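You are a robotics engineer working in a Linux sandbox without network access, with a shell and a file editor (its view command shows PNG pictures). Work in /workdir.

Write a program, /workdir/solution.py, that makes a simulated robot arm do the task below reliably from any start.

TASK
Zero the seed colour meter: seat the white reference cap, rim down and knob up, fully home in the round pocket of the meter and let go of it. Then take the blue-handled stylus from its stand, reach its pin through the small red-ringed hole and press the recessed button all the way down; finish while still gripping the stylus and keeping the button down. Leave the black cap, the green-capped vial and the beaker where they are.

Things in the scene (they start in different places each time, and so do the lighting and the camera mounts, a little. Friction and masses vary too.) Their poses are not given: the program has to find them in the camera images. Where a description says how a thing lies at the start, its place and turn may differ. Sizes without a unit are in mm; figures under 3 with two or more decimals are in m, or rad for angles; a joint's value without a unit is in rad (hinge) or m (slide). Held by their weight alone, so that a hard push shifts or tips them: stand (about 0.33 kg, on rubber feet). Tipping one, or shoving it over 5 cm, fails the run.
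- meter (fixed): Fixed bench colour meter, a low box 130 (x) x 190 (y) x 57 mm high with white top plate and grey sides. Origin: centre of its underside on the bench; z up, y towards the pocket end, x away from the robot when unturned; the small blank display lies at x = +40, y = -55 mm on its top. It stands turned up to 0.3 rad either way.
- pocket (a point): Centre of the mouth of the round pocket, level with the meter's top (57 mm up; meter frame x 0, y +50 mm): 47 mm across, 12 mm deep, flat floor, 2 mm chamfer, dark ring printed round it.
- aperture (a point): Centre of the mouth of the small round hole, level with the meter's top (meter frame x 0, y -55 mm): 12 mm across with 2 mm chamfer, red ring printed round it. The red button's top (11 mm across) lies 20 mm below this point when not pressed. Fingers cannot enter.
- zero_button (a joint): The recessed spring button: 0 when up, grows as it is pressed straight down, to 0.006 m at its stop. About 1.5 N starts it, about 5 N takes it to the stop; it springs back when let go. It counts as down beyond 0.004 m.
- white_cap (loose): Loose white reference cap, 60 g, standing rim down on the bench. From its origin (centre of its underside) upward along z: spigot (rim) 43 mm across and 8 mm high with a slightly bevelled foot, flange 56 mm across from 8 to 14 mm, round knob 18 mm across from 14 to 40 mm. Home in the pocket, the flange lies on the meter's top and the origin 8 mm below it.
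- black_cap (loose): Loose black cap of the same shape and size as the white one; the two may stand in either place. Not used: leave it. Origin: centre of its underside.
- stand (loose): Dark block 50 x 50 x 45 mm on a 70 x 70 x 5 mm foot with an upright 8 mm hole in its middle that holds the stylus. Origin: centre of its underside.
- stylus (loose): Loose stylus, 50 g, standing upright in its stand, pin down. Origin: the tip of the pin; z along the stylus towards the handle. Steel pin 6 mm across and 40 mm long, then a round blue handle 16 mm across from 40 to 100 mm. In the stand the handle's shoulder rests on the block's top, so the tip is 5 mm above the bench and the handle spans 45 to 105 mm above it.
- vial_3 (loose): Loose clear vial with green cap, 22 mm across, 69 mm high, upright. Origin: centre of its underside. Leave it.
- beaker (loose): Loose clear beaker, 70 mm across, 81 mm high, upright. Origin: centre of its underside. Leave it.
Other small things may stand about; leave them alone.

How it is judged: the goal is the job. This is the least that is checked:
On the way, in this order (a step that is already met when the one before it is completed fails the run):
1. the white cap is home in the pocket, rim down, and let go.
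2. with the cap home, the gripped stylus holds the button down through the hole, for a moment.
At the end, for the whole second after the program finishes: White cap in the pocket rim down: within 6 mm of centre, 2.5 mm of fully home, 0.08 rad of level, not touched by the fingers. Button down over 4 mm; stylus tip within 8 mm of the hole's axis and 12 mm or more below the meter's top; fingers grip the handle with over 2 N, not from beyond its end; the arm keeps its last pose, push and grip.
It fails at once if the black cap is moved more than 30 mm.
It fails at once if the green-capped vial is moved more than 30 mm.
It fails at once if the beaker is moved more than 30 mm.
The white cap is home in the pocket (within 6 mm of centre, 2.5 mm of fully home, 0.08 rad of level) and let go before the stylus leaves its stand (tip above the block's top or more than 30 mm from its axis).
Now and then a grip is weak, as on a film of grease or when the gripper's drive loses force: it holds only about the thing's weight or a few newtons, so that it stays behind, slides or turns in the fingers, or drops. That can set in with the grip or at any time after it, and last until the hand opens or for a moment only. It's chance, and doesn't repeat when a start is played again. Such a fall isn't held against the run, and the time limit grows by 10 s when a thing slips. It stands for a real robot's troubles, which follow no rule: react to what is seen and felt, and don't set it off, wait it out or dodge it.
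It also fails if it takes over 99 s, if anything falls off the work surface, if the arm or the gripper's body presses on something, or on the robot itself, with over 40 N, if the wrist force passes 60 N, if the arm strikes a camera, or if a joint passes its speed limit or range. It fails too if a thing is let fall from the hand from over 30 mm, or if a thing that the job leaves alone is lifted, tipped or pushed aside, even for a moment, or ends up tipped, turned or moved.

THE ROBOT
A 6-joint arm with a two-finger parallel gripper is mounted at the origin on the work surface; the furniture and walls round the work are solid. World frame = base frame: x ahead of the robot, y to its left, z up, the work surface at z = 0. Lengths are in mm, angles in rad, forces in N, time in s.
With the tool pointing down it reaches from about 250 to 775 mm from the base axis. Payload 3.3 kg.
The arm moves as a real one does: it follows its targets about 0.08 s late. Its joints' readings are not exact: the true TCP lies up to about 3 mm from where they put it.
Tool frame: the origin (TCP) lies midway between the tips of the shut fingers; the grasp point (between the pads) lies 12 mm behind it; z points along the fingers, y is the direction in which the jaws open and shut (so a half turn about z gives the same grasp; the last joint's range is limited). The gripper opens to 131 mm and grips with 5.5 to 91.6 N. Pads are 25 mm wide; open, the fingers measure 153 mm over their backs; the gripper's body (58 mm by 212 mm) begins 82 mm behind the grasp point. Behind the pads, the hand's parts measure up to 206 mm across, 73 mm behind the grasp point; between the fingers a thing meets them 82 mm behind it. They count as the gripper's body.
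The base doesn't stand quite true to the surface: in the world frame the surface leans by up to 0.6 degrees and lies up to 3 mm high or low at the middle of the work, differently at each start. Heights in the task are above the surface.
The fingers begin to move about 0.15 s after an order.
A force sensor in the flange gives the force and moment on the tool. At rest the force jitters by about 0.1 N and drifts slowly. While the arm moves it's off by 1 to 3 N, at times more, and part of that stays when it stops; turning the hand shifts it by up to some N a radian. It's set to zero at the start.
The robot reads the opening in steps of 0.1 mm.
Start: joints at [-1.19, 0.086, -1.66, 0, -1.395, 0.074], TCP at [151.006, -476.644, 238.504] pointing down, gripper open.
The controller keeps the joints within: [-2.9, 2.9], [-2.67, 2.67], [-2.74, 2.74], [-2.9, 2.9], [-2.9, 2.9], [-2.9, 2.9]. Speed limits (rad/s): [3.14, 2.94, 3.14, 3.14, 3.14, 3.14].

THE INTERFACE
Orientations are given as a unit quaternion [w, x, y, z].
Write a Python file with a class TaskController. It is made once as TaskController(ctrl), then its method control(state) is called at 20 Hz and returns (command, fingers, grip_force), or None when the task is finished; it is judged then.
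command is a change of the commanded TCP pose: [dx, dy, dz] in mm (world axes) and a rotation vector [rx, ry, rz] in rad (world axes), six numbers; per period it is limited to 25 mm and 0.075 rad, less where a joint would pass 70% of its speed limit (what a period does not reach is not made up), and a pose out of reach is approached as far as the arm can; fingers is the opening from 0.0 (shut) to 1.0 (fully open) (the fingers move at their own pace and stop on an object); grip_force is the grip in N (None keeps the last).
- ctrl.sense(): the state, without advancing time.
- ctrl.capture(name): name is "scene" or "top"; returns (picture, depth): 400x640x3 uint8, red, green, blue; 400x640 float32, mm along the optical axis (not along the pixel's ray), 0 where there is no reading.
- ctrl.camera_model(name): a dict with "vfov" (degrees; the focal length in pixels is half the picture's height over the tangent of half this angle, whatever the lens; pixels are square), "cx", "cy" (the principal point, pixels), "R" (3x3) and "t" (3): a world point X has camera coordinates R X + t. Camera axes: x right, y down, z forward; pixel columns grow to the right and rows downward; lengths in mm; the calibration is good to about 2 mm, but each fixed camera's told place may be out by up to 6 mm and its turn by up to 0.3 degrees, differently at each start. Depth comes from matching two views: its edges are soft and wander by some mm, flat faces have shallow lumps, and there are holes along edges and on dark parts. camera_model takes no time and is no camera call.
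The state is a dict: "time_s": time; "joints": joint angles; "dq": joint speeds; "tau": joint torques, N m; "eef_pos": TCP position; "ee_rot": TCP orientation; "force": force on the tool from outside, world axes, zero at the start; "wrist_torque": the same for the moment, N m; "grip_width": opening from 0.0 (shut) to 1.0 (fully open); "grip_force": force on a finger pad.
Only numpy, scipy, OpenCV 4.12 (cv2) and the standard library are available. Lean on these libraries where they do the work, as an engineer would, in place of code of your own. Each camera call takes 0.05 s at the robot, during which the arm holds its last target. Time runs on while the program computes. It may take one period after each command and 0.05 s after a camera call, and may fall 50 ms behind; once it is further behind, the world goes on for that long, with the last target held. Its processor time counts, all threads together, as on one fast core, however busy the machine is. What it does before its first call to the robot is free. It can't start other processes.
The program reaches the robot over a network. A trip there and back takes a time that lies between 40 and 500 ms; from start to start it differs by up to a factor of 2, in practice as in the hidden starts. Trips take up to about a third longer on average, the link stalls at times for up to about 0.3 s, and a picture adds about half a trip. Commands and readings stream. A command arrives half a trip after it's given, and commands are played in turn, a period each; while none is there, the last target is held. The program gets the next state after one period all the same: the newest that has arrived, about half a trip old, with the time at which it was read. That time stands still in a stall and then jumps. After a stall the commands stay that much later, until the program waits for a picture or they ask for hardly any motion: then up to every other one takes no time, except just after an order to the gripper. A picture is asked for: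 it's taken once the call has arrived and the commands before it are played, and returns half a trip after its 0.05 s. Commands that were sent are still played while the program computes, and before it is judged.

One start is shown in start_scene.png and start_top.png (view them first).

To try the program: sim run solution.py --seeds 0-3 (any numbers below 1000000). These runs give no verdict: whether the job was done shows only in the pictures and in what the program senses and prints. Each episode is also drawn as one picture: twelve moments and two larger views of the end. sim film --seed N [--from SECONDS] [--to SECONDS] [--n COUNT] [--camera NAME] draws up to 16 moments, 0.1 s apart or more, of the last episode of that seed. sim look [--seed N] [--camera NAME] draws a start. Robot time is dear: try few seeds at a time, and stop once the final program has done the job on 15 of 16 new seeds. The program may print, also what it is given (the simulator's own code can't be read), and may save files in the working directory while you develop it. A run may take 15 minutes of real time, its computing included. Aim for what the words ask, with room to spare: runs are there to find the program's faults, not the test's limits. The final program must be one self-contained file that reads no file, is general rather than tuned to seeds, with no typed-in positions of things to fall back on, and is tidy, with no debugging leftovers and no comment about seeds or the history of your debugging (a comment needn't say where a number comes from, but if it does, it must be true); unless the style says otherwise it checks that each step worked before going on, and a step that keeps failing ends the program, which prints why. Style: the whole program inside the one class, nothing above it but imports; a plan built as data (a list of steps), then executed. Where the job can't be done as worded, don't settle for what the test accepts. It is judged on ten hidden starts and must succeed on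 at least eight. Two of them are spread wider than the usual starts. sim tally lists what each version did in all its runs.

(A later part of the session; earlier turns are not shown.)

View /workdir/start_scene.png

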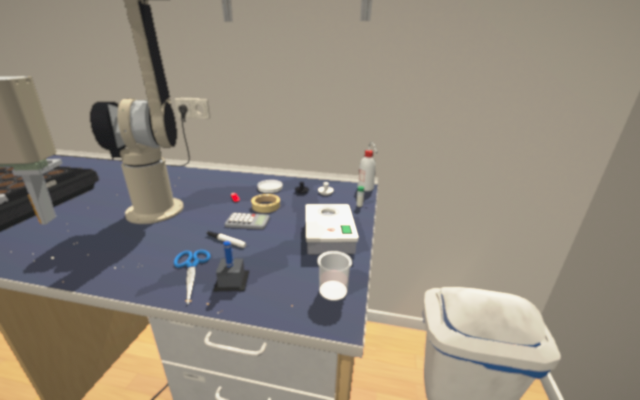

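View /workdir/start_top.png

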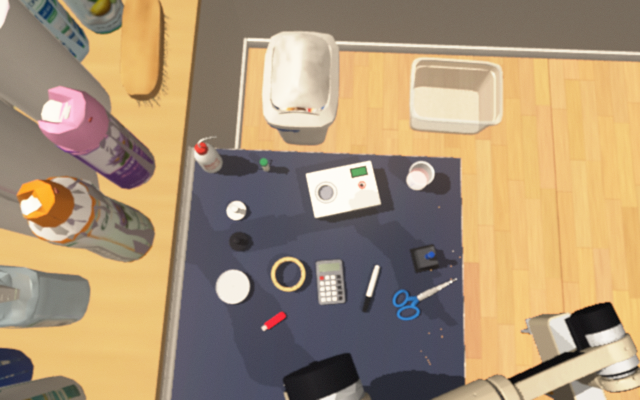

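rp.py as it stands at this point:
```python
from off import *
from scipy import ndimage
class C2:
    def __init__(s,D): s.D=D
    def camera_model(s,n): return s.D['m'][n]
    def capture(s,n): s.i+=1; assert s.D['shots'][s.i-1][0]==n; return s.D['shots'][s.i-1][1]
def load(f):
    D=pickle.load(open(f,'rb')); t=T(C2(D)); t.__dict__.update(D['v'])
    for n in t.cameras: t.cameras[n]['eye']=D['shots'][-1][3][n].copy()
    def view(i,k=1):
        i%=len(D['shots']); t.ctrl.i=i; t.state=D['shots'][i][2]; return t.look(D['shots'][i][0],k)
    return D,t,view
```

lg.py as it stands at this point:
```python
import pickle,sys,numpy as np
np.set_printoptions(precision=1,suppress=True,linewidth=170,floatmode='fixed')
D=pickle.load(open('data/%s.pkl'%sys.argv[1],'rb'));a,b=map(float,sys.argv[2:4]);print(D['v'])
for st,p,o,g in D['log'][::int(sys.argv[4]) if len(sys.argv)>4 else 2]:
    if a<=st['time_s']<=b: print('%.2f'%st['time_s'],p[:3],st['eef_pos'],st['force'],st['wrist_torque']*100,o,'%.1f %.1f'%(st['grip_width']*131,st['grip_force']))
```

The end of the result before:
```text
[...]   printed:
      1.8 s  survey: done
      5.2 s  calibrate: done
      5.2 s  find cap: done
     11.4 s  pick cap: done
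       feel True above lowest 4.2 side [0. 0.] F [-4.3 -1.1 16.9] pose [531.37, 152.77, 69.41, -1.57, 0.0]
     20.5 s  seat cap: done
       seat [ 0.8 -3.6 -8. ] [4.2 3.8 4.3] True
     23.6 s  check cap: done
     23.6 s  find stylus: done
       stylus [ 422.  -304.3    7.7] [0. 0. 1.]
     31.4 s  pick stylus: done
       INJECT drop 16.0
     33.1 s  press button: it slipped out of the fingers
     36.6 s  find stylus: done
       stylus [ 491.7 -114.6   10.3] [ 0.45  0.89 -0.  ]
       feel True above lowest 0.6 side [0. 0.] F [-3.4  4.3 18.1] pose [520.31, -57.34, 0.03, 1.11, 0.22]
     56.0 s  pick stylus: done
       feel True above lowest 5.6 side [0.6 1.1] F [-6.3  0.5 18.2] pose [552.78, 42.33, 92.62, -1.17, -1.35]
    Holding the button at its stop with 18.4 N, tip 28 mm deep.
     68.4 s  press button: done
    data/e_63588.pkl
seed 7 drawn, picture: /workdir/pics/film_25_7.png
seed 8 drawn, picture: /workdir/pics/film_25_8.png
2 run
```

```bash
cd /workdir; cat > o11.py <<'E'
from rp import *
for f,a,b in (('e_18304',36,47),('e_16758',76,87)):
    D,t,view=load(f'data/{f}.pkl'); print(D['v']['hold'],t.on_meter(-55))
    for st,p,o,g in D['log'][::10]:
        if a<st['time_s']<b: print('%.1f'%st['time_s'],p,st['eef_pos'],st['joints'],'%.1f %.0f'%(st['grip_width']*131,st['grip_force']))
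E
python3 o11.py; python3 lg.py e_28674 52 57 6|cut -c1-140
```

View /workdir/pics/film_23_10.png

View /workdir/pics/film_23_11.png

```text
[-0.2   0.54 70.87] [537.22 -51.94  57.82]
36.1 [534.11  -2.63  71.29  -1.78   0.73] [534.08  -2.77  73.11] [-0.4   0.45 -1.74  0.76 -1.24  1.02] 29.9 0
36.6 [534.11  -2.63  69.46  -1.78   0.73] [534.21  -3.02  71.28] [-0.4   0.45 -1.74  0.76 -1.23  1.02] 29.9 0
37.1 [534.11  -2.63  67.25  -1.78   0.73] [534.23  -3.    69.07] [-0.4   0.45 -1.74  0.76 -1.23  1.02] 29.9 0
37.6 [534.11  -2.63  65.28  -1.78   0.73] [534.13  -2.85  67.1 ] [-0.4   0.46 -1.74  0.77 -1.23  1.01] 29.9 1
38.1 [534.2   -2.84  65.74  -1.78   0.73] [534.2   -2.69  66.73] [-0.4   0.46 -1.74  0.77 -1.23  1.01] 30.1 6
38.6 [534.2   -2.84  67.92  -1.78   0.73] [534.2   -2.69  66.72] [-0.4   0.46 -1.74  0.77 -1.23  1.01] 29.9 6
39.1 [534.2   -2.84  67.92  -1.78   0.73] [534.21  -2.71  66.73] [-0.4   0.46 -1.74  0.77 -1.23  1.01] 29.9 6
39.5 [534.2   -2.84  67.92  -1.78   0.73] [533.91  -2.46  66.76] [-0.4   0.46 -1.74  0.77 -1.23  1.01] 20.6 5
40.1 [534.2   -2.84 127.12  -1.78   0.73] [534.05  -2.52  67.52] [-0.4   0.46 -1.74  0.77 -1.23  1.02] 14.6 70
40.5 [534.2   -2.84 175.12  -1.78   0.71] [534.1   -3.71 155.49] [-0.4   0.32 -1.7   0.73 -1.35  1.14] 14.6 70
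41.1 [534.2   -2.84 175.12  -1.72   0.51] [532.61  -2.93 174.4 ] [-0.36  0.29 -1.67  0.67 -1.37  1.2 ] 14.6 70
41.6 [534.2   -2.84 175.12  -1.63   0.19] [532.99  -2.89 175.35] [-0.2   0.24 -1.64  0.41 -1.32  1.37] 14.6 70
42.1 [534.2   -2.84 175.12  -1.57   0.01] [536.12  -2.7  178.36] [-0.    0.21 -1.64  0.11 -1.28  1.57] 14.6 70
42.6 [534.45  -7.26 175.12  -1.57  -0.08] [534.59  -3.06 176.08] [ 0.07  0.21 -1.66 -0.   -1.27  1.64] 14.6 70
43.1 [535.34 -22.5  175.12  -1.57  -0.34] [536.44 -11.64 179.11] [ 0.14  0.21 -1.67 -0.16 -1.27  1.76] 14.6 70
43.6 [536.38 -40.32 175.12  -1.57  -0.66] [538.7  -27.66 178.93] [ 0.28  0.27 -1.7  -0.45 -1.32  2.  ] 14.6 70
44.1 [536.99 -50.76 175.12  -1.57  -0.84] [539.46 -43.52 177.78] [ 0.38  0.37 -1.72 -0.68 -1.41  2.2 ] 14.6 70
44.6 [537.03 -51.4  175.12  -1.57  -0.85] [537.35 -51.43 175.45] [ 0.41  0.43 -1.72 -0.77 -1.46  2.26] 14.6 70
45.4 [537.03 -51.4  151.91  -1.57  -0.85] [536.91 -51.7  175.22] [ 0.41  0.43 -1.72 -0.77 -1.46  2.26] 14.6 70
45.9 [537.03 -51.4  128.7   -1.57  -0.85] [536.55 -51.65 137.93] [ 0.41  0.48 -1.75 -0.77 -1.41  2.31] 14.6 70
46.4 [537.03 -51.4  127.8   -1.57  -0.85] [536.88 -51.45 128.68] [ 0.41  0.49 -1.75 -0.77 -1.4   2.33] 14.6 70
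46.9 [537.03 -51.4  125.99  -1.57  -0.85] [537.57 -51.05 128.22] [ 0.41  0.49 -1.75 -0.77 -1.39  2.33] 14.6 70
[ 0.37  2.88 63.62] [ 475.29 -172.83   56.16]
76.2 [ 467.73 -133.64   66.01   -1.34   -0.73] [ 468.01 -133.17   68.08] [ 0.26  0.22 -2.21 -0.92 -0.98  2.24] 29.9 0
76.8 [ 467.73 -133.64   63.01   -1.34   -0.73] [ 467.87 -133.02   64.83] [ 0.26  0.23 -2.21 -0.93 -0.98  2.25] 29.9 0
77.3 [ 467.73 -133.64   60.01   -1.34   -0.73] [ 467.7  -133.58   61.82] [ 0.26  0.24 -2.21 -0.93 -0.97  2.26] 29.9 0
77.8 [ 467.36 -133.18   59.83   -1.34   -0.73] [ 467.97 -133.97   60.94] [ 0.26  0.24 -2.21 -0.94 -0.97  2.26] 29.9 10
78.2 [ 467.27 -133.09   59.83   -1.34   -0.73] [ 467.96 -133.97   60.95] [ 0.26  0.24 -2.21 -0.94 -0.97  2.26] 29.9 10
78.7 [ 467.27 -133.09   60.41   -1.34   -0.73] [ 467.96 -133.97   60.93] [ 0.26  0.24 -2.21 -0.94 -0.97  2.26] 29.9 10
79.2 [ 467.27 -133.09   62.13   -1.34   -0.73] [ 468.   -133.96   61.04] [ 0.26  0.24 -2.21 -0.94 -0.97  2.26] 29.9 8
79.8 [ 467.27 -133.09   62.13   -1.34   -0.73] [ 468.03 -133.95   61.05] [ 0.26  0.24 -2.21 -0.94 -0.97  2.26] 29.9 8
80.3 [ 467.27 -133.09   62.13   -1.34   -0.73] [ 468.18 -133.94   61.11] [ 0.26  0.24 -2.21 -0.94 -0.97  2.26] 15.4 26
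80.8 [ 467.27 -133.09  140.1    -1.34   -0.73] [ 463.74 -135.08   70.47] [ 0.26  0.22 -2.21 -0.91 -0.99  2.22] 14.6 70
81.2 [ 467.27 -133.09  174.92   -1.35   -0.7 ] [ 464.39 -135.08  147.93] [ 0.26  0.07 -2.16 -0.83 -1.12  2.06] 14.6 70
81.8 [ 467.27 -133.09  174.92   -1.42   -0.47] [ 465.91 -131.8   173.66] [ 0.25  0.03 -2.11 -0.76 -1.16  1.97] 14.6 70
82.3 [ 467.27 -133.09  174.92   -1.52   -0.16] [ 467.89 -131.16  175.33] [ 0.09  0.02 -1.98 -0.46 -1.16  1.72] 14.6 70
82.8 [ 467.27 -133.09  174.92   -1.57   -0.  ] [ 468.56 -131.66  177.28] [-0.11  0.06 -1.84 -0.13 -1.22  1.46] 14.6 70
83.3 [ 468.23 -137.31  174.92   -1.57    0.1 ] [ 467.53 -132.84  175.49] [-0.2   0.09 -1.79  0.   -1.26  1.37] 14.6 70
83.8 [ 470.98 -149.41  174.92   -1.57    0.38] [ 468.67 -138.67  175.24] [-0.31  0.14 -1.73  0.14 -1.31  1.23] 14.6 70
84.2 [ 474.01 -162.7   174.92   -1.57    0.68] [ 471.66 -151.53  175.4 ] [-0.5   0.29 -1.59  0.37 -1.48  1.  ] 14.6 70
84.8 [ 475.61 -169.74  174.92   -1.57    0.85] [ 474.68 -165.22  174.7 ] [-0.65  0.49 -1.44  0.56 -1.69  0.85] 14.6 70
85.3 [ 475.66 -169.96  174.92   -1.57    0.85] [ 475.64 -170.03  174.59] [-0.69  0.58 -1.37  0.63 -1.77  0.82] 14.6 70
86.1 [ 475.66 -169.96  148.62   -1.57    0.85] [ 475.49 -169.89  174.08] [-0.69  0.58 -1.37  0.63 -1.78  0.81] 14.6 70
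86.6 [ 475.66 -169.96  126.77   -1.57    0.85] [ 475.56 -169.82  132.5 ] [-0.69  0.63 -1.4   0.62 -1.72  0.77] 14.6 70
{'meter': array([556.4,  31.1,  56.5]), 'meter_axes': array([[ 1.0,  0.3, -0.0],
       [-0.3,  1.0,  0.0]]), 'bench': array([-0.0,  0.0,  4.3]), 'cap': array([543.7,  77.5,  49.0]), 'tip': array([571.0, -21.7,  36.2]), '
52.03 [574.3 -17.4  95.8] [574.5 -17.7  97.7] [-2.6  5.6  1.5] [-75.2  47.6  27.4] 0.0 14.8 70.0
52.33 [574.3 -17.4  94.2] [574.4 -17.6  96.6] [-2.6  4.8  1.3] [-80.9  51.1  25.3] 0.0 14.8 70.0
52.62 [574.3 -17.4  92.4] [574.3 -17.5  94.7] [-2.6  5.0  1.6] [-79.7  50.2  25.6] 0.0 14.8 70.0
52.92 [574.3 -17.4  90.7] [574.2 -17.5  92.9] [-3.0  5.6  1.2] [-81.8  49.7  28.6] 0.0 14.8 70.0
53.23 [574.3 -17.4  88.9] [574.3 -17.5  91.2] [-2.4  5.4  1.2] [-83.2  50.6  25.3] 0.0 14.8 70.0
53.52 [574.3 -17.4  87.1] [574.3 -17.5  89.4] [-2.9  5.4  1.2] [-84.6  52.0  25.0] 0.0 14.8 70.0
53.83 [574.4 -17.4  85.6] [574.4 -17.6  88.0] [-3.1  5.9  3.2] [-46.8  32.9  33.2] 0.0 14.8 70.0
54.10 [574.4 -17.4  84.0] [574.4 -17.6  86.4] [-2.8  5.9  3.8] [-26.5  20.6  37.0] 0.0 14.8 70.0
54.43 [574.4 -17.4  82.5] [574.4 -17.6  84.7] [-2.6  6.5  5.2] [-4.7 10.5 42.2] 0.0 14.8 70.0
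54.73 [574.4 -17.4  81.0] [574.5 -17.7  83.2] [-2.9  6.6  5.9] [13.4  5.7 49.0] 0.0 14.8 70.0
55.03 [574.4 -17.4  79.7] [574.7 -17.7  82.1] [-4.4  6.7 10.9] [101.8 -34.5  75.9] 0.0 14.8 70.0
55.33 [574.4 -17.4  80.2] [575.3 -17.9  81.8] [-6.2  7.9 18.2] [240.3 -97.3 118.5] 0.0 14.8 70.0
55.63 [574.4 -17.4  80.2] [575.4 -17.9  81.8] [-6.5  7.9 17.9] [239.6 -97.9 118.8] 0.0 14.8 70.0
56.26 [574.4 -17.4  80.2] [575.4 -17.9  81.8] [-6.3  7.8 18.0] [240.9 -98.0 119.4] 0.0 14.8 70.0
56.55 [574.4 -17.4  83.0] [575.4 -17.9  81.8] [-6.5  7.8 18.0] [239.5 -97.7 120.0] 0.0 14.8 70.0
56.86 [574.4 -17.4  83.0] [575.5 -18.0  82.0] [-5.2  9.0 10.4] [106.6 -28.2 104.4] 0.0 14.8 70.0
```

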